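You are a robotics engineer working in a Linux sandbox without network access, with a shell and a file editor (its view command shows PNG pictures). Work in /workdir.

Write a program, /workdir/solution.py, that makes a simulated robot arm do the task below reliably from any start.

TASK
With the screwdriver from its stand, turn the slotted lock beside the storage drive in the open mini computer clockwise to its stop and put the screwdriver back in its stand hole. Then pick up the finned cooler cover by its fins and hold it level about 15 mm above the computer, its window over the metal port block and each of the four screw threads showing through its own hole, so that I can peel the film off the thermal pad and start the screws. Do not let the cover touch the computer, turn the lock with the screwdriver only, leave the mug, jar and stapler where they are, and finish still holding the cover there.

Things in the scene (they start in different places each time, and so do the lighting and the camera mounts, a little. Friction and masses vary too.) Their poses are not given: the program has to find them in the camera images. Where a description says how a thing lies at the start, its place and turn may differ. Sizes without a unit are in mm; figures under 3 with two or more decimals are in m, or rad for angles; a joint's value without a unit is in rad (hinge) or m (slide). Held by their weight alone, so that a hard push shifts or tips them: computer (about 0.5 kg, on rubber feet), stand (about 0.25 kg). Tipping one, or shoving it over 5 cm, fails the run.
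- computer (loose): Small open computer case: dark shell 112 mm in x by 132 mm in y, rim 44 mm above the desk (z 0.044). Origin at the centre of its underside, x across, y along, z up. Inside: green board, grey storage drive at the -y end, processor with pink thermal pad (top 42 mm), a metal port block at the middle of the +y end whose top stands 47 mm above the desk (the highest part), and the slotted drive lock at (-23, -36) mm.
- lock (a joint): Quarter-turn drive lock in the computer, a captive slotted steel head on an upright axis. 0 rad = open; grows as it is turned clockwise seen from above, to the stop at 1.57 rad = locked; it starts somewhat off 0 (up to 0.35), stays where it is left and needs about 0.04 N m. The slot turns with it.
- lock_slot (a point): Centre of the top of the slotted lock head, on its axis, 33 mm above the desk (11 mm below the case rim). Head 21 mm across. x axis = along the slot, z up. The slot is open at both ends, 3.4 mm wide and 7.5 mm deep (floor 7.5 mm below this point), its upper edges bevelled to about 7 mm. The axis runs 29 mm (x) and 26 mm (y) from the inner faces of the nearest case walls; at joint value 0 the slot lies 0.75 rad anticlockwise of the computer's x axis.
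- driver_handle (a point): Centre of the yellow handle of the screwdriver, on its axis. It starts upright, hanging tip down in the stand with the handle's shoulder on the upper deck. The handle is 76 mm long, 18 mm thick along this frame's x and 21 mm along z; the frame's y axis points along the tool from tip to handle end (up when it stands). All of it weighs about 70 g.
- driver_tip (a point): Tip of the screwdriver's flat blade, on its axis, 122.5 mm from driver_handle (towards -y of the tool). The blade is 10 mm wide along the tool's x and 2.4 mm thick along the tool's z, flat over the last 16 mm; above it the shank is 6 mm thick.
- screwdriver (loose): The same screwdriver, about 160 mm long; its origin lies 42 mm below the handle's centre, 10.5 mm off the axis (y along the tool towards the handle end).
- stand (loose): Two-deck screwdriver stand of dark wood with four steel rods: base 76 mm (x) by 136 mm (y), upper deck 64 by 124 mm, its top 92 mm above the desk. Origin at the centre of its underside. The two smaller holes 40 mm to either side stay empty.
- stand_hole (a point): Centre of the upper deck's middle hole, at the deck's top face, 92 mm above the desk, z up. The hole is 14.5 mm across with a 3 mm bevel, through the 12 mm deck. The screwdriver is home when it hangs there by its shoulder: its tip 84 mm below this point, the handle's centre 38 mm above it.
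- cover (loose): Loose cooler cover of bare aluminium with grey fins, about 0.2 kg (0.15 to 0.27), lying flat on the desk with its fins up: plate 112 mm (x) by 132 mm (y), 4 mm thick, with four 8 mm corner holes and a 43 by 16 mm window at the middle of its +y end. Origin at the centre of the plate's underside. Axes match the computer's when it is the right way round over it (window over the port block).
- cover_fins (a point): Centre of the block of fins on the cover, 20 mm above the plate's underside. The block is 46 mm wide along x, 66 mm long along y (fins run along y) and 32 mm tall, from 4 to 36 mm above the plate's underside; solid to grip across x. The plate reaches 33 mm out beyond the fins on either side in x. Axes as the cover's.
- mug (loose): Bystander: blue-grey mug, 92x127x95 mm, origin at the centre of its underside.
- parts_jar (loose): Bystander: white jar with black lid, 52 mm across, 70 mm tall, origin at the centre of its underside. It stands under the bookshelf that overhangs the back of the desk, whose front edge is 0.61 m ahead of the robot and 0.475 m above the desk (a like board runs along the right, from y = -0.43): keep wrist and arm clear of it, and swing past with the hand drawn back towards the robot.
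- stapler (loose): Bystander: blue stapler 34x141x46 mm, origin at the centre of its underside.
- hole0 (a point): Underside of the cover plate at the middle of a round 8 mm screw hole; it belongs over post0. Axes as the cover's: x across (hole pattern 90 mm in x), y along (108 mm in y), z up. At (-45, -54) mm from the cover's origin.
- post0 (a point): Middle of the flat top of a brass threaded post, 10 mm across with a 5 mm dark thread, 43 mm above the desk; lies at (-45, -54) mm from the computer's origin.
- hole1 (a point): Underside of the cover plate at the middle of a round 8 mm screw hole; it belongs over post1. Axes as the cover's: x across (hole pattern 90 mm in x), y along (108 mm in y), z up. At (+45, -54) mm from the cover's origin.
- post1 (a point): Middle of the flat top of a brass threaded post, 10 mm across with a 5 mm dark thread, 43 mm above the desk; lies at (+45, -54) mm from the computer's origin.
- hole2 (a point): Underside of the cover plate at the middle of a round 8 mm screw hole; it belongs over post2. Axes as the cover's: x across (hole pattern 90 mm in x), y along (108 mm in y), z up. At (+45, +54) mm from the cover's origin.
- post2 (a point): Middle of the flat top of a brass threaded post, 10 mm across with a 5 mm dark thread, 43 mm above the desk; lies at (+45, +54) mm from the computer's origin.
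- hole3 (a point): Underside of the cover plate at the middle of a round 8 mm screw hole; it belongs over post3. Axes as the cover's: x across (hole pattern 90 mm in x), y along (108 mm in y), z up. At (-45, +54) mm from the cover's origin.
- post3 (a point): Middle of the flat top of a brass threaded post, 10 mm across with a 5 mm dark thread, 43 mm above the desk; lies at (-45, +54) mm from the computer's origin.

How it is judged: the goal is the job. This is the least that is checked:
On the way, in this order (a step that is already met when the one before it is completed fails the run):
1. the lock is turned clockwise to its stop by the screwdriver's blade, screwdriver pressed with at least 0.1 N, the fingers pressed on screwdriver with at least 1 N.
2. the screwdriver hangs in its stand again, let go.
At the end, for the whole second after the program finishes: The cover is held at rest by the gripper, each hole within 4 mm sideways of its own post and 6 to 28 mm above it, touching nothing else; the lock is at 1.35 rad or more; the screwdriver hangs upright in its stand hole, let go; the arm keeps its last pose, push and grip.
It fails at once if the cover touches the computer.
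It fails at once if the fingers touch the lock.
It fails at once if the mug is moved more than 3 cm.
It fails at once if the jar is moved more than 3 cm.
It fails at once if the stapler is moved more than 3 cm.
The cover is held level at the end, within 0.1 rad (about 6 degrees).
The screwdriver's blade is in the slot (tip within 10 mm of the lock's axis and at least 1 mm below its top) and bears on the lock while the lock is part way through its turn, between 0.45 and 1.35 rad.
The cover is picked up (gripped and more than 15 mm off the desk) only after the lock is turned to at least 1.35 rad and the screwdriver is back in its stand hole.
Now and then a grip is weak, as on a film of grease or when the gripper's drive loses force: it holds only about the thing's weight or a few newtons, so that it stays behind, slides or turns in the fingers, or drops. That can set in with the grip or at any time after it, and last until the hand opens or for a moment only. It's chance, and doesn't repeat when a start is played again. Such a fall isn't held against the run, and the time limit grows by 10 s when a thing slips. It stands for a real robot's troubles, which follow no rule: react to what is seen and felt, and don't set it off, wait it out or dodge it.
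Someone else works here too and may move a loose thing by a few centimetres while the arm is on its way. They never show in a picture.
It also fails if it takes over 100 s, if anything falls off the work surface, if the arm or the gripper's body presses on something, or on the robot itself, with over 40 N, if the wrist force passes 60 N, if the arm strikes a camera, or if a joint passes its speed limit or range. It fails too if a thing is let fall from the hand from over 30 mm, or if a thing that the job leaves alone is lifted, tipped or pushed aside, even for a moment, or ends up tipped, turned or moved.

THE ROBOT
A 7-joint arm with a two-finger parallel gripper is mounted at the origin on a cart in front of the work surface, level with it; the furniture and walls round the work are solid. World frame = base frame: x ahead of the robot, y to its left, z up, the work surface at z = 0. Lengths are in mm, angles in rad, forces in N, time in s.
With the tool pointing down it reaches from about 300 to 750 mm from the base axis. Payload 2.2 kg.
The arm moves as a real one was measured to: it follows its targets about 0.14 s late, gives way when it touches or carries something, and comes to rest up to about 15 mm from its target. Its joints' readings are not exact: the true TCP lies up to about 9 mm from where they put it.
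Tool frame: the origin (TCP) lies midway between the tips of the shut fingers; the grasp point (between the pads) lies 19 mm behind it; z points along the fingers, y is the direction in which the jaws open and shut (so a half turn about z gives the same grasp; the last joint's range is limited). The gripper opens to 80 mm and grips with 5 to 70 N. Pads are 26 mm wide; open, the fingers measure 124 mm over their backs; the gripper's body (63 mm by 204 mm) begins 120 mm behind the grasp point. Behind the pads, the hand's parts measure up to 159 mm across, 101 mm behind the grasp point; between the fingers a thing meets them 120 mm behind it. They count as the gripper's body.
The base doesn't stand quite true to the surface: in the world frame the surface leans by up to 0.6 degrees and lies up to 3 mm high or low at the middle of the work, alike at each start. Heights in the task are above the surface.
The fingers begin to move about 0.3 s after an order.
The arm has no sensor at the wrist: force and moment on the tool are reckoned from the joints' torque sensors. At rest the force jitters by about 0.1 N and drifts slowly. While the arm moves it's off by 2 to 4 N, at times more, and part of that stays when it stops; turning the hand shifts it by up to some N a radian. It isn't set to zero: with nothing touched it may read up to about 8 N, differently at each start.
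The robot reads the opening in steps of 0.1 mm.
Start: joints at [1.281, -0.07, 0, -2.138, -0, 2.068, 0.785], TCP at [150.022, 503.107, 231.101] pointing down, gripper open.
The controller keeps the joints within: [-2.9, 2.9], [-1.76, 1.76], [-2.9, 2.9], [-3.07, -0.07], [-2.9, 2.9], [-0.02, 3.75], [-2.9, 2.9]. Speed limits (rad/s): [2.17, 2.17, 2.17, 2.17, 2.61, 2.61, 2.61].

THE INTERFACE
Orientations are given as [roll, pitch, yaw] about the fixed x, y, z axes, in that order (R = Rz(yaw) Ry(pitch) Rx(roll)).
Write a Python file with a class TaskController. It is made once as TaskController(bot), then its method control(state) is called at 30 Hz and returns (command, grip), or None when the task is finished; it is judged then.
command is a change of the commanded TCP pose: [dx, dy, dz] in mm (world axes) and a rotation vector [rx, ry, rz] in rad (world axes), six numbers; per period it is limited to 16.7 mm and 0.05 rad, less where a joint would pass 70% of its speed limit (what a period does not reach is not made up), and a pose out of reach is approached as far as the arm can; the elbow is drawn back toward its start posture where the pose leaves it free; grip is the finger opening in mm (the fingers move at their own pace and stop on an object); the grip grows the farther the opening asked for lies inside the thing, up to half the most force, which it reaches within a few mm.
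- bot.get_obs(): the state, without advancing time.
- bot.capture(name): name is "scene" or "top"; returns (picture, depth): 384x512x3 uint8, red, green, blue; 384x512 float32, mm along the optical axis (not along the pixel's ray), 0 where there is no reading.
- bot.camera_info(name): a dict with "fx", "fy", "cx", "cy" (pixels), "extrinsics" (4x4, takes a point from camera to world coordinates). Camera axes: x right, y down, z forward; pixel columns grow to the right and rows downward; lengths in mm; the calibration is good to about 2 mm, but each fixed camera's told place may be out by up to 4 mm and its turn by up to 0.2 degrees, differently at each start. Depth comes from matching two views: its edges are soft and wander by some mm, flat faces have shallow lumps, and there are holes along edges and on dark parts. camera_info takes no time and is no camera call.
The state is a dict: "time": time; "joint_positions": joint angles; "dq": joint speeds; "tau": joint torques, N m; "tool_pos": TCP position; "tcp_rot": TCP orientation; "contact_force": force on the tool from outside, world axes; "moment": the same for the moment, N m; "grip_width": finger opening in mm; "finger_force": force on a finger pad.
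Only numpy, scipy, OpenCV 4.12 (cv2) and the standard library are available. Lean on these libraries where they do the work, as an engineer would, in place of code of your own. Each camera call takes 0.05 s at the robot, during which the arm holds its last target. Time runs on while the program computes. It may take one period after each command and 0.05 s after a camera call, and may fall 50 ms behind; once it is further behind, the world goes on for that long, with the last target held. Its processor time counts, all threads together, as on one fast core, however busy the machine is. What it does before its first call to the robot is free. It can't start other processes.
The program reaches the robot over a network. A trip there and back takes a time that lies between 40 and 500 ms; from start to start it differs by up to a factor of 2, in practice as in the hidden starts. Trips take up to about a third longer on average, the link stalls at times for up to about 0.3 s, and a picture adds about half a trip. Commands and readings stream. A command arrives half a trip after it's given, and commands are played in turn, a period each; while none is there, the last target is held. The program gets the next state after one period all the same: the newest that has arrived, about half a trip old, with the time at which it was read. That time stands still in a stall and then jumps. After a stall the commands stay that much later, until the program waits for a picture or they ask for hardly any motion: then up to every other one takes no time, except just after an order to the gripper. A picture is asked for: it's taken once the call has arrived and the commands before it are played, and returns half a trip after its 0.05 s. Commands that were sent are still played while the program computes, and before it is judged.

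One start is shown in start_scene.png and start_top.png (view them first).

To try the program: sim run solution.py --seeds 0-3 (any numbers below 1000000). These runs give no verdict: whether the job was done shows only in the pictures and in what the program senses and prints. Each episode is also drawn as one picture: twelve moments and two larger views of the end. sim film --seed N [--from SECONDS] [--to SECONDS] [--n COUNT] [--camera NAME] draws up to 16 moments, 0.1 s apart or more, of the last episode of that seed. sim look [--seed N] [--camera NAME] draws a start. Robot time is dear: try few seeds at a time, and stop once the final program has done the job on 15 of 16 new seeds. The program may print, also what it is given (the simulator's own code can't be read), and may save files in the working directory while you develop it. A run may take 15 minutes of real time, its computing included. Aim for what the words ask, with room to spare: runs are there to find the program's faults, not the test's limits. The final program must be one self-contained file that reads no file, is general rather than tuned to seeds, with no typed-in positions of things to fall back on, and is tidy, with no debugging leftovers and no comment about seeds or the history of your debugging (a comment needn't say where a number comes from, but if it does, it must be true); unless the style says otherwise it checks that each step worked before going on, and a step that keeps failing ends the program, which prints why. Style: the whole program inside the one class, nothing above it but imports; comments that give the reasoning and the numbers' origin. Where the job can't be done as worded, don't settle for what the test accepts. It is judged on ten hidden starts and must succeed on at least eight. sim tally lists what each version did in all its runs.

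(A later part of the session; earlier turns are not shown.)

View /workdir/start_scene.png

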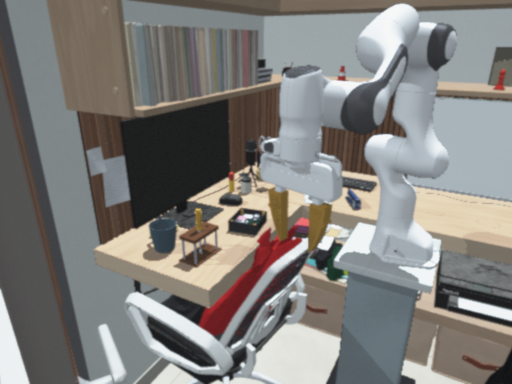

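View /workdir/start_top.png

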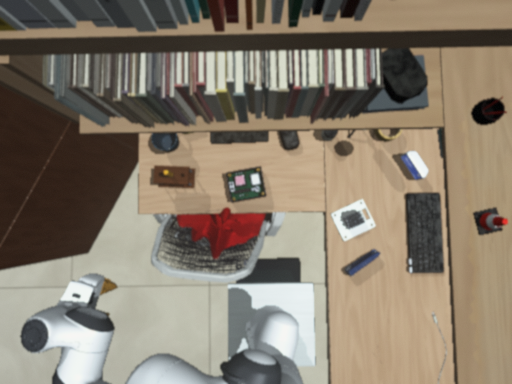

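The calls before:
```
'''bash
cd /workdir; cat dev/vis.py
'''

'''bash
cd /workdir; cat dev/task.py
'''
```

```text
    # ------------------------------------------------------------------ estimate
    # One Kalman filter holds everything that is uncertain. Seeing the fingers and the things
    # in the same pictures ties them together, so camera and joint errors largely cancel.
    CAMERA = {"top": slice(0, 6), "scene": slice(6, 12)}      # shift and turn of each mount
    DESK = slice(12, 15)                                      # height and two slopes
    JOINTS = slice(15, 22)                                    # errors of the joint readings
    LYING = {"computer": slice(22, 25), "stand": slice(25, 28), "cover": slice(28, 31)}
    SLIP = slice(31, 37)                                      # held thing against its nominal place
    BODIES = ("computer", "stand", "cover", "hand", "driver")
    BIAS = 37                                                 # then per body and camera: u, v, swelling
    DESK_MIDDLE = (500.0, 0.0)                                # only the pivot of the desk's slopes

    def start_estimate(self):
        self.lens = {name: self.bot.camera_info(name) for name in self.CAMERA}
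        # Spreads follow the stated bounds: 4 mm, 0.2 degrees, 3 mm, 0.6 degrees, 9 mm at the TCP.
        sigma = np.r_[[2.5] * 3, [0.0022] * 3, [2.5] * 3, [0.0022] * 3, 2, 0.007, 0.007,
                      [0.005] * 7, [1e-3] * 15, [0.12, 0.12, 0.15] * 2 * len(self.BODIES)]
        self.x = np.zeros(len(sigma))
        self.P = np.diag(sigma ** 2)
        self.held = None
        self.cover_rest = 0.0      # height of what the loose cover lies on
        self.in_hand = np.eye(4)

    def forget(self, part, sigma):
        self.P[part, :] = 0
        self.P[:, part] = 0
        self.loosen(part, sigma)

    def loosen(self, part, sigma):
        self.P[part, part] += np.diag(np.square(sigma))

    def desk(self, x):
        height, along_x, along_y = x[self.DESK]
        T = self.frame((*self.DESK_MIDDLE, height), (along_y, -along_x, 0))
        return T @ self.frame((-self.DESK_MIDDLE[0], -self.DESK_MIDDLE[1], 0))

    def place(self, body, x=None, q=None):
        """World pose of a camera or body for estimate x and joint readings q."""
        x = self.x if x is None else x
        if body in self.CAMERA:
            error, T = x[self.CAMERA[body]], np.array(self.lens[body]["extrinsics"], float)
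            T[:3, :3] = self.frame(turn=error[3:])[:3, :3] @ T[:3, :3]
            T[:3, 3] += error[:3]
            return T
        if body == "hand" or body == self.held:
            q = self.state["joint_positions"] if q is None else q
            T = self.kinematics(q + x[self.JOINTS])[0]
            slip = x[self.SLIP]
            return T if body == "hand" else T @ self.frame(slip[:3], slip[3:]) @ self.in_hand
        return self.lying(body, x[self.LYING[body]], x)

    def lying(self, body, pose, x):
        height = self.cover_rest if body == "cover" else 0.0
        return self.desk(x) @ self.frame((pose[0], pose[1], height), (0, 0, pose[2]))

    def twists(self, body, q=None):
        """How a body moves per unit of each estimated value: velocity at the world origin
        and rate of turn, 6 x n."""
        if body in self.CAMERA:
            parts = [self.CAMERA[body]]
        elif body == "hand" or body == self.held:
            parts = [self.JOINTS] if body == "hand" else [self.JOINTS, self.SLIP]
        else:
            parts = [self.DESK, self.LYING[body]]
        A = np.zeros((6, len(self.x)))
        back = np.linalg.inv(self.place(body, q=q))
        for i in np.r_[tuple(parts)]:
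            x = self.x.copy()
            x[i] += 1e-5
            D = (self.place(body, x, q) @ back - np.eye(4)) / 1e-5
            A[:, i] = D[0, 3], D[1, 3], D[2, 3], D[2, 1], D[0, 2], D[1, 0]
        return A

    def correct(self, H, residual, noise):
        """Kalman update; noise is the covariance of the residuals."""
        gain = np.linalg.solve(H @ self.P @ H.T + noise, H @ self.P).T
        self.x = self.x + gain @ residual
        self.P = self.P - gain @ H @ self.P
        self.P = (self.P + self.P.T) / 2

    # ------------------------------------------------------------------ pictures
    def shoot(self, camera):
        """Take a picture and derive the fields the features are found in.

        'cold' is blue minus a share of red, chosen so that the desk gives zero in sun and
        shade alike. Bare metal is then positive; fingers, handle and brass are negative."""
        rgb, depth = self.bot.capture(camera)
        self.state = self.bot.get_obs()
        rgb = rgb.astype(np.float32)
        shot = {"camera": camera, "rgb": rgb, "depth": depth,
                "q": np.array(self.state["joint_positions"]), "width": self.state["grip_width"]}
        if camera not in self.tint:
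            self.survey_desk(shot)
        # The lens blurs light, not pixel values, so edges lie true only in squared values.
        for suffix, image, power in (("", rgb, 1), ("_light", rgb * rgb / 150, 2)):
            red, green, blue = cv2.split(image)
            cold = blue - self.tint[camera] ** power * red
            fields = {"cold": cold, "warm": -cold, "dark": -0.5 * green, "pink": red - green, "rgb": image}
            shot.update({name + suffix: field for name, field in fields.items()})
        shot["nearest"] = cv2.erode(np.where(depth > 0, depth, 1e4).astype(np.float32),
                                    np.ones((7, 7), np.uint8))
        return shot

    def cloud(self, shot):
        """Each pixel's position over the desk (NaN without depth)."""
        lens, depth = self.lens[shot["camera"]], shot["depth"]
        v, u = np.indices(depth.shape, np.float32)
        z = np.where(depth > 0, depth, np.float32("nan"))
        rays = cv2.merge([(u - float(lens["cx"])) / float(lens["fx"]) * z,
                          (v - float(lens["cy"])) / float(lens["fy"]) * z, z])
        T = np.linalg.inv(self.desk(self.x)) @ self.place(shot["camera"])
        return cv2.transform(rays, T[:3])

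    @staticmethod
    def in_reach(points):
        return (points[..., 0] > 200) & (np.hypot(points[..., 0], points[..., 1]) < 780)

    def survey_desk(self, shot):
        """Take the desk's colour, and its plane as this camera's depth sees it."""
        camera, points = shot["camera"], self.cloud(shot)
        flat = self.in_reach(points) & (np.abs(points[..., 2]) < 13)
        flat = cv2.erode(flat.astype(np.uint8), np.ones((3, 3), np.uint8)) > 0
        colour = np.median(shot["rgb"][flat], axis=0)
        self.tint[camera] = float(colour[2] / colour[0])
        points = points[flat].astype(float)
        terms = np.c_[np.ones(len(points)), points[:, :2] - self.DESK_MIDDLE]
        keep = np.ones(len(points), bool)
        for _ in range(3):
            plane = np.linalg.lstsq(terms[keep], points[keep, 2], rcond=None)[0]
            off = points[:, 2] - terms @ plane
            keep = np.abs(off) < 2.5 * off[keep].std()
        A = self.twists(camera)
        H = -np.array([A[2] + A[3] * self.DESK_MIDDLE[1] - A[4] * self.DESK_MIDDLE[0], -A[4], A[3]])
        H[:, self.DESK] = np.eye(3)
        # The lumps in the depth limit the fit, more so in the slanting view.
        sigma = [0.7, 0.003, 0.0012] if camera == "top" else [1.0, 0.006, 0.003]
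        self.correct(H, plane, np.diag(np.square(sigma)))

    def project(self, camera, world):
        """Pixels and depths of world points."""
        lens = self.lens[camera]
        p = self.apply(np.linalg.inv(self.place(camera)), world)
        uv = p[..., :2] / p[..., 2:] * (lens["fx"], lens["fy"]) + (lens["cx"], lens["cy"])
        return uv, p[..., 2]

    @staticmethod
    def sample(field, uv, how=cv2.INTER_LINEAR):
        grid = np.ascontiguousarray(uv, np.float32).reshape(len(uv), -1, 2)
        values = cv2.remap(field, grid, None, how, borderMode=cv2.BORDER_REPLICATE)
        return values.reshape(uv.shape[:-1] + field.shape[2:])

    # ------------------------------------------------------------------ shapes
    # Finger sections (distance behind the tip, half width, thickness), measured in pictures.
    FINGER = ((0.7, 12.7, 2.9), (40, 12.6, 21.6), (80, 12.2, 36.6), (112, 12.2, 38.7))
    POSTS = np.array([[-45, -54, 43], [45, -54, 43], [45, 54, 43], [-45, 54, 43.0]])
    SHOULDER = 84.5       # where the handle begins, above the tip
    LOCK = np.array([-23, -36, 33.0])

    @staticmethod
    def box(width, length, bottom, top, y=0.0):
        return np.array([[i * width / 2, y + j * length / 2, z]
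                         for i in (-1, 1) for j in (-1, 1) for z in (bottom, top)])

    @staticmethod
    def rod(*sections):
        """Round body about the z axis from (height, radius) pairs."""
        angles = np.arange(12) * np.pi / 6
        return np.array([[r * np.cos(a), r * np.sin(a), z] for z, r in sections for a in angles])

    def fingers(self, width):
        return [np.array([[i * half, side * (width / 2 + t), -back]
                          for back, half, thick in self.FINGER for i in (-1, 1) for t in (0, thick)])
                for side in (-1, 1)]

    def parts(self, body, shot):
        """Convex parts of a body: corners, field in which it is brighter than its surround
        (None if it only hides others), least contrast."""
        if body == "hand":
            return [(finger, "warm", 7) for finger in self.fingers(shot["width"])]
        if body == "driver":
            return []
        if body == "cover":
            return [(self.box(112, 132, 0, 4), "cold", 8), (self.box(46, 66, 4, 36), None, 0)]
        if body == "computer":
            return [(self.box(112, 132, 0, 44), "dark", 8)]
        if shot["camera"] == "top":
            deck = [(self.box(64, 124, 92, 92), "warm", 4), (self.box(76, 136, 6, 6), "warm", 4)]
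        else:
            deck = [(self.box(64, 124, 80, 92), "dark", 8), (self.box(76, 136, 0, 6), None, 0)]
        if self.driver_home:
            deck.append((self.rod((96, 9), (163, 9.5), (168, 6)), "warm", 12))
        return deck

    def spots(self, body, camera):
        """Small warm blobs: the brass post tops (from the side only the near two are blobs,
        the far ones show their shafts) and the end of the handle from above."""
        if body == "computer":
            return self.POSTS if camera == "top" else self.POSTS[2:]
        if body == "stand" and self.driver_home and camera == "top":
            return np.array([[0, 0, 166.0]])
        return np.zeros((0, 3))

    def outlines(self, body, shot):
        T = self.place(body, q=shot["q"])
        return [cv2.convexHull(self.project(shot["camera"], self.apply(T, corners))[0].astype(np.float32))
                for corners, _, _ in self.parts(body, shot)]

    def features(self, body, shot, T):
        """Features of a body at pose T that the camera should see, as a list of
        (kind, field, least contrast, body points, image normals)."""
        camera = shot["camera"]
        parts = self.parts(body, shot)
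        pixels = [self.project(camera, self.apply(T, corners))[0].astype(np.float32)
                  for corners, _, _ in parts]
        hulls = [cv2.convexHull(uv, returnPoints=False).ravel() for uv in pixels]
        outlines = [uv[hull] for uv, hull in zip(pixels, hulls)]
        if body != "hand":
            outlines += self.outlines("hand", shot)
        if body != "cover" and self.held == "cover":
            outlines += self.outlines("cover", shot)[:1]

        def clear(uv, own, margin):
            return all(cv2.pointPolygonTest(other, (float(uv[0]), float(uv[1])), True) < -margin
                       for j, other in enumerate(outlines) if j != own)

        margin = 0 if (body, camera) == ("stand", "top") else 2
        found = []
        for i, (corners, field, contrast) in enumerate(parts):
            handle = body == "stand" and i == 2
            if field is None or handle and camera == "top":
                continue
            points, normals = [], []
            for a, b in zip(hulls[i], np.roll(hulls[i], -1)):
                edge = pixels[i][b] - pixels[i][a]
                length = np.hypot(*edge)
                count = int(length / 2.2 + 0.5)
                for s in (np.arange(count) + 0.5) / max(count, 1):
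                    point, uv = corners[a] + s * (corners[b] - corners[a]), pixels[i][a] + s * edge
                    if (handle or clear(uv, i, margin)) and not (body == "hand" and point[2] < -100):
                        points.append(point)
                        normals.append((edge[1] / length, -edge[0] / length))
            found.append(("edge", field, contrast, np.reshape(points, (-1, 3)), np.reshape(normals, (-1, 2))))
        spots = self.spots(body, camera)
        if body == "computer" and self.held == "cover":
            spots = spots[[clear(uv, 0, 2) for uv in self.project(camera, self.apply(T, spots))[0]]]
        if body == "driver":
            shank = np.outer(np.linspace(8, 72, 11), (0, 0, 1))
            ends = self.project(camera, self.apply(T, shank[[-1, 0]]))[0]
            down = (ends[1] - ends[0]) / np.linalg.norm(ends[1] - ends[0])
            found.append(("line", "rgb", 8, shank, np.tile((down[1], -down[0]), (len(shank), 1))))
        found.append(("spot", "warm", 6, spots, np.zeros((len(spots), 2))))
        return [f for f in found if len(f[3])]

    def in_view(self, shot, uv, depth):
        """False where something much nearer to the camera is in the way."""
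        inside = (uv > 4).all(-1) & (uv < np.array(shot["depth"].shape[::-1]) - 5).all(-1)
        return inside & (self.sample(shot["nearest"], uv, cv2.INTER_NEAREST) > depth - 110)

    def response(self, shot, kind, field, uv, normals, how=cv2.INTER_LINEAR):
        """Contrast of features placed at uv (last axes: feature, xy)."""
        def at(offset):
            return self.sample(shot[field], uv + offset, how)

        if kind == "edge":
            step = at(-normals) - at(normals)
            return np.linalg.norm(step, axis=-1) if shot[field].ndim == 3 else step
        if kind == "line":
            left, middle, right = at(-2.2 * normals), at(0), at(2.2 * normals)
            return (np.linalg.norm(middle - (left + right) / 2, axis=-1)
                    - 0.25 * np.linalg.norm(left - right, axis=-1))
        ring = np.array([[2.5, 0], [-2.5, 0], [0, 2.5], [0, -2.5]])
        return at(0) - np.mean([at(r) for r in ring], 0)

    def search(self, body, shot, T, shifts):
        """Share of a body's features that answer when it is moved from T by each world shift."""
        total, weight = 0, 0
        for kind, field, contrast, points, normals in self.features(body, shot, T):
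            uv, depth = self.project(shot["camera"], self.apply(T, points) + shifts[:, None])
            answer = np.tanh(self.response(shot, kind, field, uv, normals) / (3 * contrast))
            worth = 5 if kind == "spot" else 1
            total = total + worth * (answer * self.in_view(shot, uv, depth)).sum(1)
            weight += worth * len(points)
        return total / max(weight, 1) + np.zeros(len(shifts))

    def measure(self, body, shot):
        """Sub-pixel offsets of the features from where the estimate puts them.
        Returns world points, image directions, offsets, spreads and the count looked for."""
        camera, T = shot["camera"], self.place(body, q=shot["q"])
        rows, wanted = [], 0
        for kind, field, contrast, points, normals in self.features(body, shot, T):
            world = self.apply(T, points)
            uv, depth = self.project(camera, world)
            du, dv, swelling = self.x[self.bias(body, camera)]
            uv = uv + (du, dv) + swelling * normals * (kind == "edge")
            seen = self.in_view(shot, uv, depth)
            wanted += seen.sum()
            if kind != "spot":
                steps, across = np.arange(-2, 2.01, 0.25), normals[:, None]
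                line = uv[:, None] + steps[:, None] * across
                side = 0.6 * across[..., ::-1] * (1, -1)
                # Warm things can be darker or lighter than their surround: use any change of colour.
                fine = "rgb_light" if field == "warm" else field + "_light"
                plain, light = (sum(self.response(shot, kind, name, line + k * side, across, cv2.INTER_CUBIC)
                                    for k in (-1, 1)) / 2 for name in (field, fine))
                near = np.abs(steps - steps[plain.argmax(1), None]) < 1.3
                n, k = np.arange(len(uv)), np.where(near, light, -np.inf).argmax(1)
                m = np.clip(k, 2, len(steps) - 3)
                a, b, c = light[n, m - 2], light[n, m], light[n, m + 2]
                offset = steps[m] + 0.25 * (a - c) / np.minimum(a - 2 * b + c, -1e-3)
                good = seen & (plain.max(1) > contrast) & (np.abs(offset) < 1.9) & (np.abs(offset - steps[k]) < 0.6)
                sigma = 0.7 if (body, camera) == ("computer", "top") else 0.35    # its shadow adjoins
                rows += [(world[i], normals[i], offset[i], sigma, float(kind == "edge"))
                         for i in np.flatnonzero(good)]
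                continue
            grid = np.stack(np.meshgrid(*[np.arange(-3, 3.1, 0.5)] * 2), -1).reshape(-1, 2)
            window = np.exp(-(grid ** 2).sum(1) / (2 * 1.6 ** 2))
            for i in np.flatnonzero(seen):
                centre = uv[i].copy()
                for _ in range(8):
                    patch = self.sample(shot[field], centre + grid)
                    mass = np.maximum(patch - max(0.0, 0.3 * patch.max()), 0) * window
                    centre += mass @ grid / max(mass.sum(), 1e-6)
                offset = centre - uv[i]
                if patch.max() > contrast and np.hypot(*offset) < 2.5:
                    rows += [(world[i], axis, offset @ axis, 0.15, 0.0) for axis in np.eye(2)]
        return [np.array(column) for column in zip(*rows)], wanted

    def bias(self, body, camera):
        start = self.BIAS + 6 * self.BODIES.index(body) + 3 * (camera == "scene")
        return slice(start, start + 3)

    def sensitivity(self, body, shot, A, world, normals, is_edge):
        """Change of the offsets along normals per unit of each estimated value."""
        camera = shot["camera"]
        uv = self.project(camera, world)[0]
        g = np.stack([((self.project(camera, world + 0.1 * e)[0] - uv) * normals).sum(1) * 10
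                      for e in np.eye(3)], 1)
        H = np.c_[g, np.cross(world, g)] @ A
        H[:, self.bias(body, camera)] = np.c_[normals, is_edge]
        return H

    def refine(self, body, shot, shift=(0, 0, 0)):
        """Iterated, outlier-weighted update from one picture, starting with the body moved by
        shift. Returns the share of the visible features that fit (0 if there are too few,
        and then nothing is changed)."""
        camera, prior, spread = shot["camera"], self.x.copy(), self.P.copy()
        A = self.twists(body, shot["q"]) - self.twists(camera)
        if np.any(shift):
            centre = self.place(body, q=shot["q"])[:3, 3]
            H = self.sensitivity(body, shot, A, np.array([centre] * 2), np.eye(2), np.zeros(2))
            jump = self.project(camera, centre + shift)[0] - self.project(camera, centre)[0]
            self.correct(H, jump, 0.01 * np.eye(2))
        for scale in (1.2, 0.7, 0.45, 0.45):
            rows, wanted = self.measure(body, shot)
            if not rows or len(rows[0]) < 6:
                self.x, self.P = prior, spread
                return 0.0
            world, normals, offsets, sigma, is_edge = rows
            H = self.sensitivity(body, shot, A, world, normals, is_edge)
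            # Besides each feature's own scatter, a picture has a small error common to all;
            # shadows and the fingers' taper make it larger up and down in the slanting view.
            common = normals * ((0.1, 0.25) if camera == "scene" else (0.1, 0.1))
            noise = np.diag(sigma ** 2 * (1 + (offsets / scale) ** 2) ** 2)
            noise += common @ common.T + 0.1 ** 2 * np.outer(is_edge, is_edge)
            residual = offsets + H @ (self.x - prior)
            self.x, self.P = prior, spread
            self.correct(H, residual, noise)
        return float((np.abs(offsets) < 0.7).sum() / max(wanted, len(offsets)))

    @staticmethod
    def shifts(reach, step, axes=np.eye(3)[:2]):
        line = np.arange(-int(reach / step), int(reach / step) + 1) * step
        return np.stack(np.meshgrid(line, line), -1).reshape(-1, 2) @ axes

    def see(self, body, shot, reach):
        """Update from a body that is about where it is expected, first sought within reach mm across the view."""
        shifts = self.shifts(reach, 2.0, self.place(shot["camera"])[:3, :2].T)
        score = self.search(body, shot, self.place(body, q=shot["q"]), shifts)
        return self.refine(body, shot, shifts[score.argmax()]) if score.max() > 0.1 else 0.0

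    def best_pose(self, body, shot, centre, yaws, reach):
        """Best (score, [x, y, yaw]) of a lying body on a grid about centre."""
        shifts, best = self.shifts(reach, 3.0), (-1.0, None)
        for yaw in yaws:
            T = self.lying(body, (*centre, yaw), self.x)
            score = self.search(body, shot, T, shifts)
            if score.max() > best[0]:
                best = (score.max(), np.r_[centre + shifts[score.argmax(), :2], yaw])
        return best

    def detect(self, body, shot):
        """Find a lying body anywhere in a top picture."""
        if "points" not in shot:
            shot["points"] = self.cloud(shot)
        points = shot["points"]
        z, (red, green, blue) = points[..., 2], cv2.split(shot["rgb"])
        if body == "computer":
            mask, size = (z > 5) & (z < 55) & (green > 1.25 * red) & (green > blue + 4), (100, 120)
        elif body == "stand":
            mask, size = (z > 75) & (z < 108) & (red > 1.25 * green) & (red < 2.4 * green), (60, 120)
        else:
            mask = (np.abs(z - self.cover_rest - 18) < 30) & (shot["cold"] > 0.13 * blue) & (blue > 70)
            size = (112, 132)
        mask = (mask & self.in_reach(points)).astype(np.uint8)
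        count, labels, stats, _ = cv2.connectedComponentsWithStats(
            cv2.morphologyEx(mask, cv2.MORPH_CLOSE, np.ones((5, 5), np.uint8)))
        best = (0.3, None)
        for i in np.flatnonzero(stats[1:, cv2.CC_STAT_AREA] > 120) + 1:
            centre, sides, angle = cv2.minAreaRect(points[(labels == i) & (mask > 0)][:, :2].copy())
            if np.abs(np.sort(sides) - size).max() > 35:
                continue
            yaws = np.radians(angle) + np.add.outer([0, np.pi / 2], [-0.07, 0, 0.07]).ravel()
            best = max(best, self.best_pose(body, shot, np.array(centre), yaws, 12), key=lambda b: b[0])
        if best[1] is None:
            return False
        pose = best[1]
        if body == "stand":
            pose[2] = (pose[2] + np.pi / 2) % np.pi - np.pi / 2
        else:
            # The outline fits both ways round. The cover's window shows the desk, and the
            # computer's pad is pink; both lie towards the +y end.
            ends = []
            for yaw in (pose[2], pose[2] + np.pi):
                T = self.lying(body, (*pose[:2], yaw), self.x)
                field, y, z = ("pink", 22, 42) if body == "computer" else ("warm", 54, 2)
                row = self.apply(T, [[x, y, z] for x in range(-15, 16, 3)])
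                ends.append(self.sample(shot[field], self.project("top", row)[0]).mean())
            if ends[1] > ends[0]:
                pose[2] += np.pi
            pose[2] = self.wrap(pose[2])
        saved = self.x.copy(), self.P.copy()
        self.x[self.LYING[body]] = pose
        self.forget(self.LYING[body], [15, 15, 0.2])
        if self.refine(body, shot) > 0.5:
            return True
        self.x, self.P = saved
        return False

    def unmoved(self, body, shot):
        """True, and the estimate is updated, if a lying body is seen where it was."""
        part, shifts = self.LYING[body], self.shifts(60, 4.0)
        score = self.search(body, shot, self.place(body), shifts)
        stay = score[np.hypot(shifts[:, 0], shifts[:, 1]) < 6].max()
        # A move along the line of sight hardly shows in the score, so also fit it freely.
        x, P = self.x.copy(), self.P.copy()
        self.loosen(part, [20, 20, 0.1])
        fit = self.refine(body, shot)
        change = self.x[part] - x[part]
        self.x, self.P = x, P
        self.note('unmoved',body,stay,score.max(),fit,change)
        if stay < max(0.15, score.max() - 0.15) or fit < 0.5 or np.hypot(*change[:2]) > 7 or abs(change[2]) > 0.08:
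            return False
        self.loosen(part, [0.2, 0.2, 0.002])
        return self.refine(body, shot) > 0.4

    def lock_angle(self, shot):
        """Angle of the lock, from the bright tab that turns with it: it points along the
        computer's +y when open and at the drive when locked. None if the lock is hidden."""
        angles = np.arange(-0.7, 2.31, 0.05)
        rays = np.stack([np.sin(angles), np.cos(angles), 0 * angles], 1)
        # The arc runs through the gap between head and drive, a little below the head's top.
        uv, depth = self.project("top", self.point("computer", self.LOCK + (0, 0, -5) + 13.5 * rays))
        if not self.in_view(shot, uv, depth).all():
            return None
        shine = self.sample(shot["rgb_light"], uv, cv2.INTER_CUBIC)[:, 0]
        self.note('tab',(shine[::3]/shine.max()*100).astype(int),shine.max())
        peak = angles[np.convolve(shine, np.ones(11), "same").argmax()]
        mass = np.maximum(shine - 0.6 * shine.max(), 0) * (np.abs(angles - peak) < 0.55)
        return float(mass @ angles / mass.sum()) if mass.any() else None

    def yellowness(self, shot, world):
        """Red minus blue as a share of all: 0.27 on the handle, near 0 on steel, 0.1 on the desk."""
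        rgb = self.sample(shot["rgb"], self.project(shot["camera"], world)[0])
        return (rgb[..., 0] - rgb[..., 2]) / (rgb.sum(-1) + 1)

    def handle_in_stand(self, shot):
        return (self.yellowness(shot, self.point("stand", np.outer(np.arange(100, 155, 4), (0, 0, 1)))) > 0.2).mean() > 0.8

    def driver_drop(self, shot):
        """How far the held screwdriver's shoulder, where steel turns to yellow, lies below
        its estimated place."""
        z = np.arange(10.0, 126)
        axis = self.apply(self.place("driver", q=shot["q"]), np.outer(z, (0, 0, 1)))
        yellow = np.minimum(self.yellowness(shot, axis), 0.27)
        rise = np.correlate(yellow, np.r_[-np.ones(8), 0, np.ones(8)], "valid")
        return self.SHOULDER - z[8 + rise.argmax()]
```

```text
    # ------------------------------------------------------------------ running the job
    class Setback(Exception):
        """A step went wrong in a way that another try may mend."""

    def __init__(self, bot):
        self.bot = bot
        self.state = bot.get_obs()
        self.tint = {}
        self.driver_home = True
        self.driver_twist = 0.0    # turn of the hanging screwdriver against the stand
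        self.lock = None
        self.width = 0.0           # opening when the held thing was gripped
        self.weak = 0              # periods for which the grip has been weak
        self.faltered = False      # it was weak since the held thing was last measured
        self.putting_down = False
        self.start_estimate()
        self.start_servo()
        self.job = self.run()

    def control(self, state):
        """The job is a generator that yields once a period; trouble with the grip is thrown into it."""
        self.state = state
        trouble = self.watch_grip()
        try:
            self.job.throw(self.Setback(trouble)) if trouble else next(self.job)
        except StopIteration:
            return None
        except RuntimeError as problem:
            print("Stopped:", problem)
            return None
        return self.servo(), self.grip

    def note(self,*a): pass

    def watch_grip(self):
        """A sound grip reads 35 N and keeps its opening."""
        if not self.held:
            return None
        if self.state["grip_width"] < self.width - 8:
            lost, self.held, self.push, self.grip = self.held, None, np.zeros(3), 80.0
            return f"the {lost} slipped out of the fingers"
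        self.weak = self.weak + 1 if self.state["finger_force"] < 25 else 0
        if self.weak==1: self.note('FALTER',self.state["finger_force"],self.state["grip_width"])
        self.faltered = self.faltered or self.weak > 0
        if self.weak > 20 and not self.putting_down:
            self.putting_down = True
            return f"the grip on the {self.held} stays weak"
        return None

    def run(self):
        yield from self.survey()
        yield from self.persist(self.lock_drive)
        yield from self.persist(self.present_cover)

    def persist(self, step):
        for _ in range(5):
            try:
                yield from step()
                return
            except self.Setback as problem:
                print(f"At {self.state['time']:.1f} s: {problem}")
                reason = problem
        raise RuntimeError(f"a step keeps failing, the last time because {reason}")

    # ------------------------------------------------------------------ moving about
    # The TCP crosses at this height: fingers and cover then clear the standing handle (168)
    # and a held screwdriver's tip the stand (92), while the hand stays under the shelves.
    CROSSING = 208.0

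    def point(self, body, local):
        return self.apply(self.place(body), local)

    def yaw_of(self, body):
        return self.x[self.LYING[body]][2]

    def tie(self, a, local_a, b, local_b, directions, sigma):
        """Tell the filter that two body points coincide along the given world directions."""
        p = self.point(a, local_a)
        directions = np.asarray(directions, float)
        H = np.c_[directions, np.cross(p, directions)] @ (self.twists(a) - self.twists(b))
        self.correct(H, directions @ (self.point(b, local_b) - p), np.diag(np.square(sigma)))

    @staticmethod
    def lean(p):
        """Tip, about x and y, that keeps a wrist above p some 10 mm from the shelves
        (edges at x = 610 and y = -430, 475 up; the wrist's radius is about 44)."""
        return np.array([min(0, p[1] + 376), min(0, 556 - p[0])]) / (475 - p[2])

    def over(self, body, local, yaw, lean=True):
        """Hand pose that puts the origin of what it holds (or else the TCP) on a point of a
        lying body, upright, with the hand at the given yaw."""
        T = self.place(body) @ self.frame(local, (0, 0, yaw - self.yaw_of(body)))
        if lean:
            T[:3, :3] = self.frame(turn=(*self.lean(T[:3, 3]), 0))[:3, :3] @ T[:3, :3]
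        T = T @ np.diag([1.0, -1, -1, 1])
        if self.held:
            slip = self.x[self.SLIP]
            T = T @ self.frame(-self.in_hand[:3, 3]) @ np.linalg.inv(self.frame(slip[:3], slip[3:]))
        return self.hand_pose(T, yaw)

    def travel(self, pose, height=CROSSING):
        """Rise to height, cross over and come down on pose."""
        def above(low):
            p = np.r_[low[:2], height]
            return np.r_[p, self.lean(p), low[5]]

        self.mode = "free"
        if np.hypot(*(pose - self.ref)[:2]) > 12:
            if self.ref[2] < height - 20:
                yield from self.move(above(self.ref), 220)
            if pose[2] < height - 20:
                yield from self.move(above(pose))
                yield from self.move(pose, 220)
                return
        yield from self.move(pose, 400 if pose[2] > height - 20 else 220)

    def lower(self, pose, speed):
        """Move down to pose, and back up if the hand runs into something."""
        start, rest = self.ref.copy(), self.state["contact_force"][2]
        for _ in self.move(pose, speed):
            yield
            if self.state["contact_force"][2] > rest + 8:
                yield from self.move(start, 220)
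                raise self.Setback("the hand met something on the way down")

    def hover(self, body, goal, height=CROSSING):
        """Go to goal() and make sure from there, at the last moment, that nobody has moved
        the body. Returns the picture."""
        confirmed = False
        for _ in range(3):
            yield from self.travel(goal(), height)
            yield from self.settle(2.0, longest=0.8)
            scene = self.shoot("scene")
            if not self.held:
                self.see("hand", scene, 4)
            if self.unmoved(body, scene) or confirmed:
                return scene
            before, height = self.point(body, (0, 0, 0)), self.CROSSING
            yield from self.overview(body)
            confirmed = np.linalg.norm(self.point(body, (0, 0, 0)) - before) < 5
            self.note('overview',body,self.point(body, (0, 0, 0)) - before)
        raise self.Setback(f"the {body} won't stay put")

    def step_aside(self, y):
        """Draw the arm out of the top camera's view of the desk around y."""
        aside = np.r_[470, y - 290 if y > 130 else y + 290, self.CROSSING, 0, 0, self.ref[5]]
        aside[5] = self.within_range(aside, aside[5])
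        yield from self.travel(aside)
        yield from self.wait(0.35)

    def overview(self, body):
        """Find a body afresh from above."""
        yield from self.step_aside(self.x[self.LYING[body]][1])
        if not self.detect(body, self.shoot("top")):
            raise self.Setback(f"can't find the {body}")

    @staticmethod
    def wrist_angle(p, yaw):
        """Where the last joint stands for an upright hand at p."""
        return np.pi / 4 + np.arctan2(p[1], p[0]) - yaw

    def within_range(self, p, yaw):
        angle = self.wrist_angle(p, yaw)
        return yaw + angle - np.clip(angle, -2.7, 2.7)

    def close_fingers(self):
        """Shut the fingers and return their opening once they press, or 0."""
        self.grip, steady = 0.0, 0
        for _ in range(round(2.0 / self.DT)):
            yield
            steady = steady + 1 if self.state["finger_force"] > 25 else 0
            if steady >= 4:
                self.note('closed',self.state["grip_width"])
                return self.state["grip_width"]
        return 0.0

    def hold(self, body, in_hand, weight):
        self.held, self.in_hand, self.width = body, in_hand, self.state["grip_width"]
        self.weak, self.faltered, self.putting_down = 0, False, False
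        self.x[self.SLIP] = 0
        self.push = np.array([0, 0, weight])

    def let_go(self, opening):
        self.grip, self.held = opening, None
        for _ in range(round(2.0 / self.DT)):
            yield
            if self.state["grip_width"] > opening - 15:
                break
        self.push, self.mode = np.zeros(3), "free"

    # ------------------------------------------------------------------ first look
    def survey(self):
        """Find the things, then show the fingers to both cameras near where precision is needed."""
        top, scene = self.shoot("top"), self.shoot("scene")
        for body in self.LYING:
            if not (self.detect(body, top) or self.detect(body, self.shoot("top"))):
                raise RuntimeError(f"can't find the {body}")
            self.see(body, scene, 14)
        self.lock = self.lock_angle(top)
        self.note('found',self.x[22:31],self.lock)
        self.see("hand", scene, 18)
        self.grip = 70.0
        places = np.clip([self.x[self.LYING[body]][1] for body in ("stand", "computer")], -250, 280)
        shown = 0
        for y in sorted(places, reverse=True):
            # The hand leans to the left, or the wrist would hide the fingers from above.
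            yield from self.move([480, y, 215, y / 1900 - 0.47, 0, np.pi / 2])
            yield from self.wait(0.4)
            top, scene = self.shoot("top"), self.shoot("scene")
            fits = self.see("hand", scene, 10), self.see("hand", top, 14)
            self.note('hand',fits)
            shown += min(fits) > 0.4
        if not shown or self.lock is None:
            raise RuntimeError("can't make out the fingers or the lock")

    # ------------------------------------------------------------------ the lock
    TIP = 98.0     # from the TCP to the blade's tip, with the fingertips 14 mm above the shoulder

    def lock_drive(self):
        """Lock the drive and hang the screwdriver up, from whatever state a setback has left."""
        if self.held:
            yield from self.return_driver()
        if not self.driver_home:
            yield from self.recover_driver()
        if self.lock is None:
            yield from self.inspect_lock()
        if self.lock < 1.45:
            yield from self.take_driver()
            yield from self.turn_lock()
            yield from self.return_driver()
            yield from self.inspect_lock()
            if self.lock < 1.45:
                raise self.Setback(f"the lock has only come to {self.lock:.2f} rad")

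    def at_stand(self, z):
        """The jaws close along the stand's x, on the handle's 18 mm flats; the blade then lies along the jaws' axis."""
        return self.over("stand", (0, 0, z), self.yaw_of("stand") + self.driver_twist + np.pi / 2)

    def take_driver(self):
        self.grip = 70.0
        yield from self.hover("stand", lambda: self.at_stand(190))
        yield from self.lower(self.at_stand(8 + self.TIP), 140)
        for twist in (0.4, -0.8, 1.2, -1.6, None):
            yield from self.settle(1.5, longest=1.5)
            width = yield from self.close_fingers()
            # The pads sink in by 1.8 mm, so the flats read 16.2; a slanted handle reads more.
            if 15 < width < 17.5:
                break
            yield from self.let_go(60.0)
            if width < 15 or twist is None:
                raise self.Setback("the fingers didn't close firmly on the handle's flats")
            self.driver_twist += twist
            yield from self.move(self.at_stand(8 + self.TIP))
        self.driver_home = False
        self.hold("driver", np.array([[0, 1, 0, 0], [1, 0, 0, 0], [0, 0, -1, self.TIP], [0, 0, 0, 1]]), 0.7)
        # The jaws centre the handle one way; the other ways it stays as it hung.
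        self.forget(self.SLIP, [4, 0.3, 4, 0.004, 0.03, 0.02])
        along, _, down = self.hand()[:3, :3].T
        self.tie("driver", (0, 0, 117), "stand", (0, 0, 125), [along, down], [0.5, 0.5])
        self.tie("driver", (0, 0, 0), "stand", (0, 0, 8), [along], [0.8])
        self.loosen(self.LYING["stand"], [0.5, 0.5, 0.01])
        yield from self.move(self.at_stand(110), 170)
        yield from self.wait(0.3)
        if self.check_driver(self.shoot("scene")) > 8:
            raise self.Setback("the screwdriver slid in the fingers")

    def check_driver(self, scene):
        """Measure the screwdriver in the fingers. Returns how far it has slid in all."""
        drop = self.driver_drop(scene)
        slid = self.faltered or abs(drop) > 3.5
        if slid:
            self.x[self.SLIP][2] += drop
            self.loosen(self.SLIP, [1, 0, 2, 0, 0.04, 0.02])
        fit = self.see("driver", scene, 14 if slid else 3)
        self.note('driver',self.faltered,drop,fit,self.x[self.SLIP]*[1,1,1,100,100,100])
        self.faltered = False
        return abs(self.x[self.SLIP][2])

    def tip(self, body="computer"):
        """The blade's tip in a body's axes; in the computer's, measured from the lock's top."""
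        tip = self.apply(np.linalg.inv(self.place(body)), self.point("driver", (0, 0, 0)))
        return tip - self.LOCK if body == "computer" else tip

    def at_lock(self, offset, angle):
        """Hand pose with the tip at offset from the lock and the blade at a lock angle."""
        return self.over("computer", self.LOCK + offset, self.yaw_of("computer") + 0.75 - angle + np.pi / 2)

    def land(self, place, angle, depth):
        """Lower the blade slowly enough for the servo to keep it on line, and lean on what it meets."""
        yield from self.move(self.at_lock(place + (0, 0, 2), angle), 25)
        self.mode = "press"
        yield from self.move(self.at_lock(place + (0, 0, -depth), angle), 25)

    def unload(self, angle):
        self.mode = "yield"
        yield from self.move(self.at_lock((*self.tip()[:2], 8), angle), 60)
        self.mode = "free"

    def touch_lock(self, angle):
        """Rest the blade crosswise on the lock, where it can't sink in, to learn the exact height."""
        rest = self.state["contact_force"][2]
        yield from self.move(self.at_lock((0, 0, 8), angle), 60)
        yield from self.land(np.zeros(3), angle, 7)
        yield from self.wait(0.3)
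        height, force = self.tip()[2], self.state["contact_force"][2] - rest
        self.note('touch',self.tip(),force)
        if abs(height) > 4.5 or force < 1:
            raise self.Setback("the blade didn't meet the lock at the expected height")
        self.tie("driver", (0, 0, 0), "computer", self.LOCK, [(0, 0, 1)], [0.3])

    def seat_blade(self, angle):
        """Try the likeliest places across the slot until the blade sinks to its floor."""
        across = np.array([-np.sin(0.75 - self.lock), np.cos(0.75 - self.lock), 0])
        places = np.arange(-7, 7.1, 0.25)
        chance, side = np.exp(-0.5 * (places / 2.5) ** 2), 0.0
        for _ in range(6):
            yield from self.unload(angle)
            angle = self.lock
            yield from self.move(self.at_lock(side * across + (0, 0, 8), angle))
            yield from self.settle(1.0, (0, 0, self.TIP), 0.8, level=True)
            yield from self.land(side * across, angle, 3)
            # Left to give way, and with a small shake and twist, the blade slides down the bevel.
            self.mode = "yield"
            for t in np.arange(0, 1.0, self.DT):
                shake = 2.0 * np.sin(np.pi * t) * np.sin(6 * np.pi * t)
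                offset = (side + shake) * across + (0, 0, max(-14, -3 - 25 * t))
                self.ref = self.at_lock(offset, angle + 0.1 * np.sin(2 * np.pi * t))
                yield
                if abs(t-.2)<.01: landed=self.tip()
            yield from self.wait(0.2)
            tip = self.tip()
            self.note('seat',side,landed@across,tip@across,tip,self.state['contact_force'])
            if tip[2] < -9.5 or self.faltered:
                raise self.Setback("the blade missed the lock or slid in the fingers")
            if tip[2] < -5:
                self.tie("driver", (0, 0, 0), "computer", self.LOCK + (0, 0, tip[2]),
                         [self.place("computer")[:3, :3] @ across], [1.0])
                return
            # The bevel catches the blade within about 2 mm, so the slot is hardly that near.
            chance *= 1 - 0.9 * np.exp(-0.5 * ((places - tip @ across) / 1.8) ** 4)
            side = places[np.convolve(chance, np.ones(9), "same").argmax()]
        raise self.Setback("the blade doesn't find the slot")

    def turn_lock(self):
        crosswise = self.lock + 0.7
        scene = yield from self.hover("computer", lambda: self.at_lock((0, 0, 28), crosswise))
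        if self.check_driver(scene) > 15:
            raise self.Setback("the screwdriver slid in the fingers")
        yield from self.touch_lock(crosswise)
        yield from self.seat_blade(crosswise)
        self.lock = None
        # Play and give between blade and slot make the lock lag the hand by up to 0.3 rad, and
        # the stop is too soft to feel; so the hand turns that much further, and a picture tells.
        seat = np.r_[self.tip()[:2], -13]
        yield from self.move(self.at_lock(seat, self.END), spin=1.0)
        yield from self.wait(0.25)
        self.note('turned',self.tip(),self.state['contact_force'])
        yield from self.move(self.at_lock(seat, 1.6))
        yield from self.move(self.at_lock(seat + (0, 0, 30), 1.6), 80)

    END=1.88

    def return_driver(self):
        self.putting_down = True
        tip = self.tip("stand")
        if np.hypot(*tip[:2]) > 8 or tip[2] > 80:
            if self.ref[2] < self.CROSSING - 20:
                self.mode = "free"
                yield from self.move(np.r_[self.ref[:2], self.CROSSING, self.ref[3:]], 220)
            self.check_driver(self.shoot("scene")) if self.faltered else None
            scene = yield from self.hover("stand", lambda: self.at_stand(112))
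            self.check_driver(scene)
            yield from self.move(self.at_stand(102), 60)
            yield from self.settle(1.5, (0, 0, self.TIP), 1.5, level=True)
            yield from self.lower(self.at_stand(70), 60)
        # Down until the shoulder bears, or the fingertips are just off the deck if it has slid up.
        lowest = max(5, 95 - self.TIP - self.x[self.SLIP][2])
        yield from self.lower(self.at_stand(lowest + 10), 140)
        self.mode = "press"
        yield from self.move(self.at_stand(lowest), 40)
        yield from self.let_go(60.0)
        self.loosen(self.LYING["stand"], [1, 1, 0.01])
        yield from self.move(self.at_stand(200), 220)
        yield from self.wait(0.25)
        self.driver_home = self.handle_in_stand(self.shoot("scene"))
        if not self.driver_home:
            raise self.Setback("the screwdriver isn't hanging in its stand")

    def inspect_lock(self):
        """Find the computer again, which the turn may have nudged, and read the lock."""
        for view in ("here", "over the cover", "aside"):
            if view == "over the cover":
                yield from self.travel(self.at_cover(self.CROSSING, self.cover_grasp()[0]))
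                yield from self.wait(0.25)
            elif view == "aside":
                yield from self.step_aside(self.x[self.LYING["computer"]][1])
            top = self.shoot("top")
            before=self.x[22:25].copy()
            if self.detect("computer", top):
                self.lock = self.lock_angle(top)
                self.note('lock',view,self.lock,self.x[22:25]-before)
                if self.lock is not None:
                    return
        raise self.Setback("can't see the lock")

    def recover_driver(self):
        self.grip = 70.0
        yield from self.overview("stand")
        self.driver_home = self.handle_in_stand(self.shoot("scene"))
        if not self.driver_home:
            raise RuntimeError("the screwdriver has fallen")

    # ------------------------------------------------------------------ the cover
    FIN_GRIP = 12.0    # height of the fingertips over the plate's underside: 8 mm clear of the plate
    HOLD = 60.0        # the plate's underside ends 16 mm over the rim and 13 mm over the port block

    def at_cover(self, z, way):
        return self.over("cover", (0, 0, z), self.yaw_of("cover") + way)

    def cover_grasp(self):
        """The hand's yaw against the cover, and the turn on the spot that must come first
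        when the last joint can reach neither grasp both here and over the computer."""
        options = []
        for way in np.pi * np.arange(-2.5, 3):
            here = self.wrist_angle(self.x[self.LYING["cover"]], self.yaw_of("cover") + way)
            there = self.wrist_angle(self.x[self.LYING["computer"]], self.yaw_of("computer") + self.wrap(way))
            options.append((max(abs(here), abs(there)), way, here))
        worst, way, here = min(options)
        if worst < 2.8:
            return way, 0.0
        _, way, here = min(options, key=lambda option: abs(option[2]))
        return way, np.copysign(0.55 - abs(here), -here)

    def present_cover(self):
        """Pick up the cover and hold it over the computer, from whatever state a setback has left."""
        if self.held:
            yield from self.set_cover_down()
        if self.cover_lost:
            yield from self.find_cover()
        turn = yield from self.take_cover()
        if turn:
            self.x[self.LYING["cover"]][2] += turn
            yield from self.set_cover_down()
            yield from self.take_cover()
        yield from self.align_cover()

    cover_lost=False

    def find_cover(self):
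        """After a slip it lies somewhere under the hand's way: on the desk or on the computer."""
        self.grip = 80.0
        for y in (self.hand()[1, 3], -300, 300):
            yield from self.step_aside(y)
            top = self.shoot("top")
            for self.cover_rest in (0.0, 45.0):
                if self.detect("cover", top):
                    self.cover_lost = False
                    return
        raise RuntimeError("the cover has fallen and isn't lying flat in view")

    def take_cover(self):
        self.grip = 80.0
        yield from self.hover("cover", lambda: self.at_cover(62, self.cover_grasp()[0]))
        self.way, turn = self.cover_grasp()
        yield from self.lower(self.at_cover(self.FIN_GRIP, self.way), 80)
        yield from self.settle(2.0, longest=1.5)
        width = yield from self.close_fingers()
        # The 46 mm block reads 44 when the pads have sunk in.
        if abs(width - 44) > 1.5:
            yield from self.let_go(80.0)
            self.cover_lost = width > 40
            raise self.Setback("the fingers didn't close firmly on the fins")
        centre = self.apply(np.linalg.inv(self.hand()), self.point("cover", (0, 0, 0)))
        self.cover_lost = True
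        self.hold("cover", np.diag([1.0, -1, -1, 1]) @ self.frame((0, 0, -self.FIN_GRIP), (0, 0, -self.way)), 2.0)
        self.x[self.SLIP][[0, 2]] = centre[0], centre[2] - self.FIN_GRIP
        self.forget(self.SLIP, [1.5, 0.4, 1.0, 0.004, 0.01, 0.008])
        # A small lift shows that it comes along, and here the top camera may see a corner of it.
        yield from self.move(self.ref + (0, 0, 20, 0, 0, 0), 60)
        yield from self.wait(0.35)
        self.check_cover(self.shoot("scene"))
        return turn

    def check_cover(self, scene):
        """Measure the cover in the fingers, in both cameras."""
        x, P = self.x.copy(), self.P.copy()
        self.loosen(self.SLIP, [1, 0, 8, 0, 0.1, 0])
        fit = self.see("cover", scene, 16)
        change = self.x[self.SLIP] - x[self.SLIP]
        self.note('cover',fit,change*[1,1,1,100,100,100])
        if fit < 0.35 or self.x[self.SLIP][2] > 7 or abs(self.x[self.SLIP][4]) > 0.1:
            raise self.Setback("the cover slid in the fingers")
        if not (self.faltered or abs(change[2]) > 3.5 or abs(change[4]) > 0.05):
            self.x, self.P = x, P
            self.refine("cover", scene)
        self.faltered = False
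        fit=self.see("cover", self.shoot("top"), 5)
        self.note('   top',fit,self.x[self.SLIP]*[1,1,1,100,100,100])

    def cover_height(self, goal):
        """The cover crosses low, where a fall does least harm, unless the stand is near its way."""
        a, b, stand = self.ref[:2], goal[:2], self.x[self.LYING["stand"]][:2]
        nearest = a + (b - a) * np.clip((stand - a) @ (b - a) / max((b - a) @ (b - a), 1), 0, 1)
        return self.CROSSING if np.linalg.norm(nearest - stand) < 175 else 115.0

    def set_cover_down(self):
        """Lay the cover where it was taken; opening the hand also ends a weak grip."""
        self.putting_down = True
        goal = self.at_cover(25, self.way)
        yield from self.travel(goal, self.cover_height(goal))
        self.mode = "press"
        yield from self.move(self.at_cover(-2, self.way), 50)
        yield from self.wait(0.2)
        yield from self.let_go(80.0)
        self.loosen(self.LYING["cover"], [2, 2, 0.02])
        self.cover_lost = False

    def align_cover(self):
        def goal(z):
            return self.over("computer", (0, 0, z), self.yaw_of("computer") + self.wrap(self.way), z > self.HOLD)

        scene = yield from self.hover("computer", lambda: goal(100), self.cover_height(goal(100)))
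        self.check_cover(scene)
        good = 0
        for _ in range(7):
            yield from self.move(goal(self.HOLD), 60)
            yield from self.settle(0.8, longest=1.5)
            scene = self.shoot("scene")
            if not self.unmoved("computer", scene) and self.computer_unsure:
                self.computer_unsure = False
                yield from self.overview("computer")
                yield from self.travel(goal(100))
                continue
            self.check_cover(scene)
            holes = self.point("cover", self.POSTS * (1, 1, 0))
            miss = self.apply(np.linalg.inv(self.place("computer")), holes) - self.POSTS
            self.note('final',miss.ravel())
            sideways = np.hypot(miss[:, 0], miss[:, 1]).max()
            good = good + 1 if sideways < 2.0 and np.abs(miss[:, 2] - (self.HOLD - 43)).max() < 3 else 0
            # Two looks in a row also show that it isn't creeping out of the fingers.
            if good >= 2 and sideways < 1.2 or good >= 4:
                print(f"Done at {self.state['time']:.1f} s: holes within {sideways:.1f} mm of the posts.")
                return
        raise self.Setback("the cover doesn't settle over the posts")

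    computer_unsure=True
```

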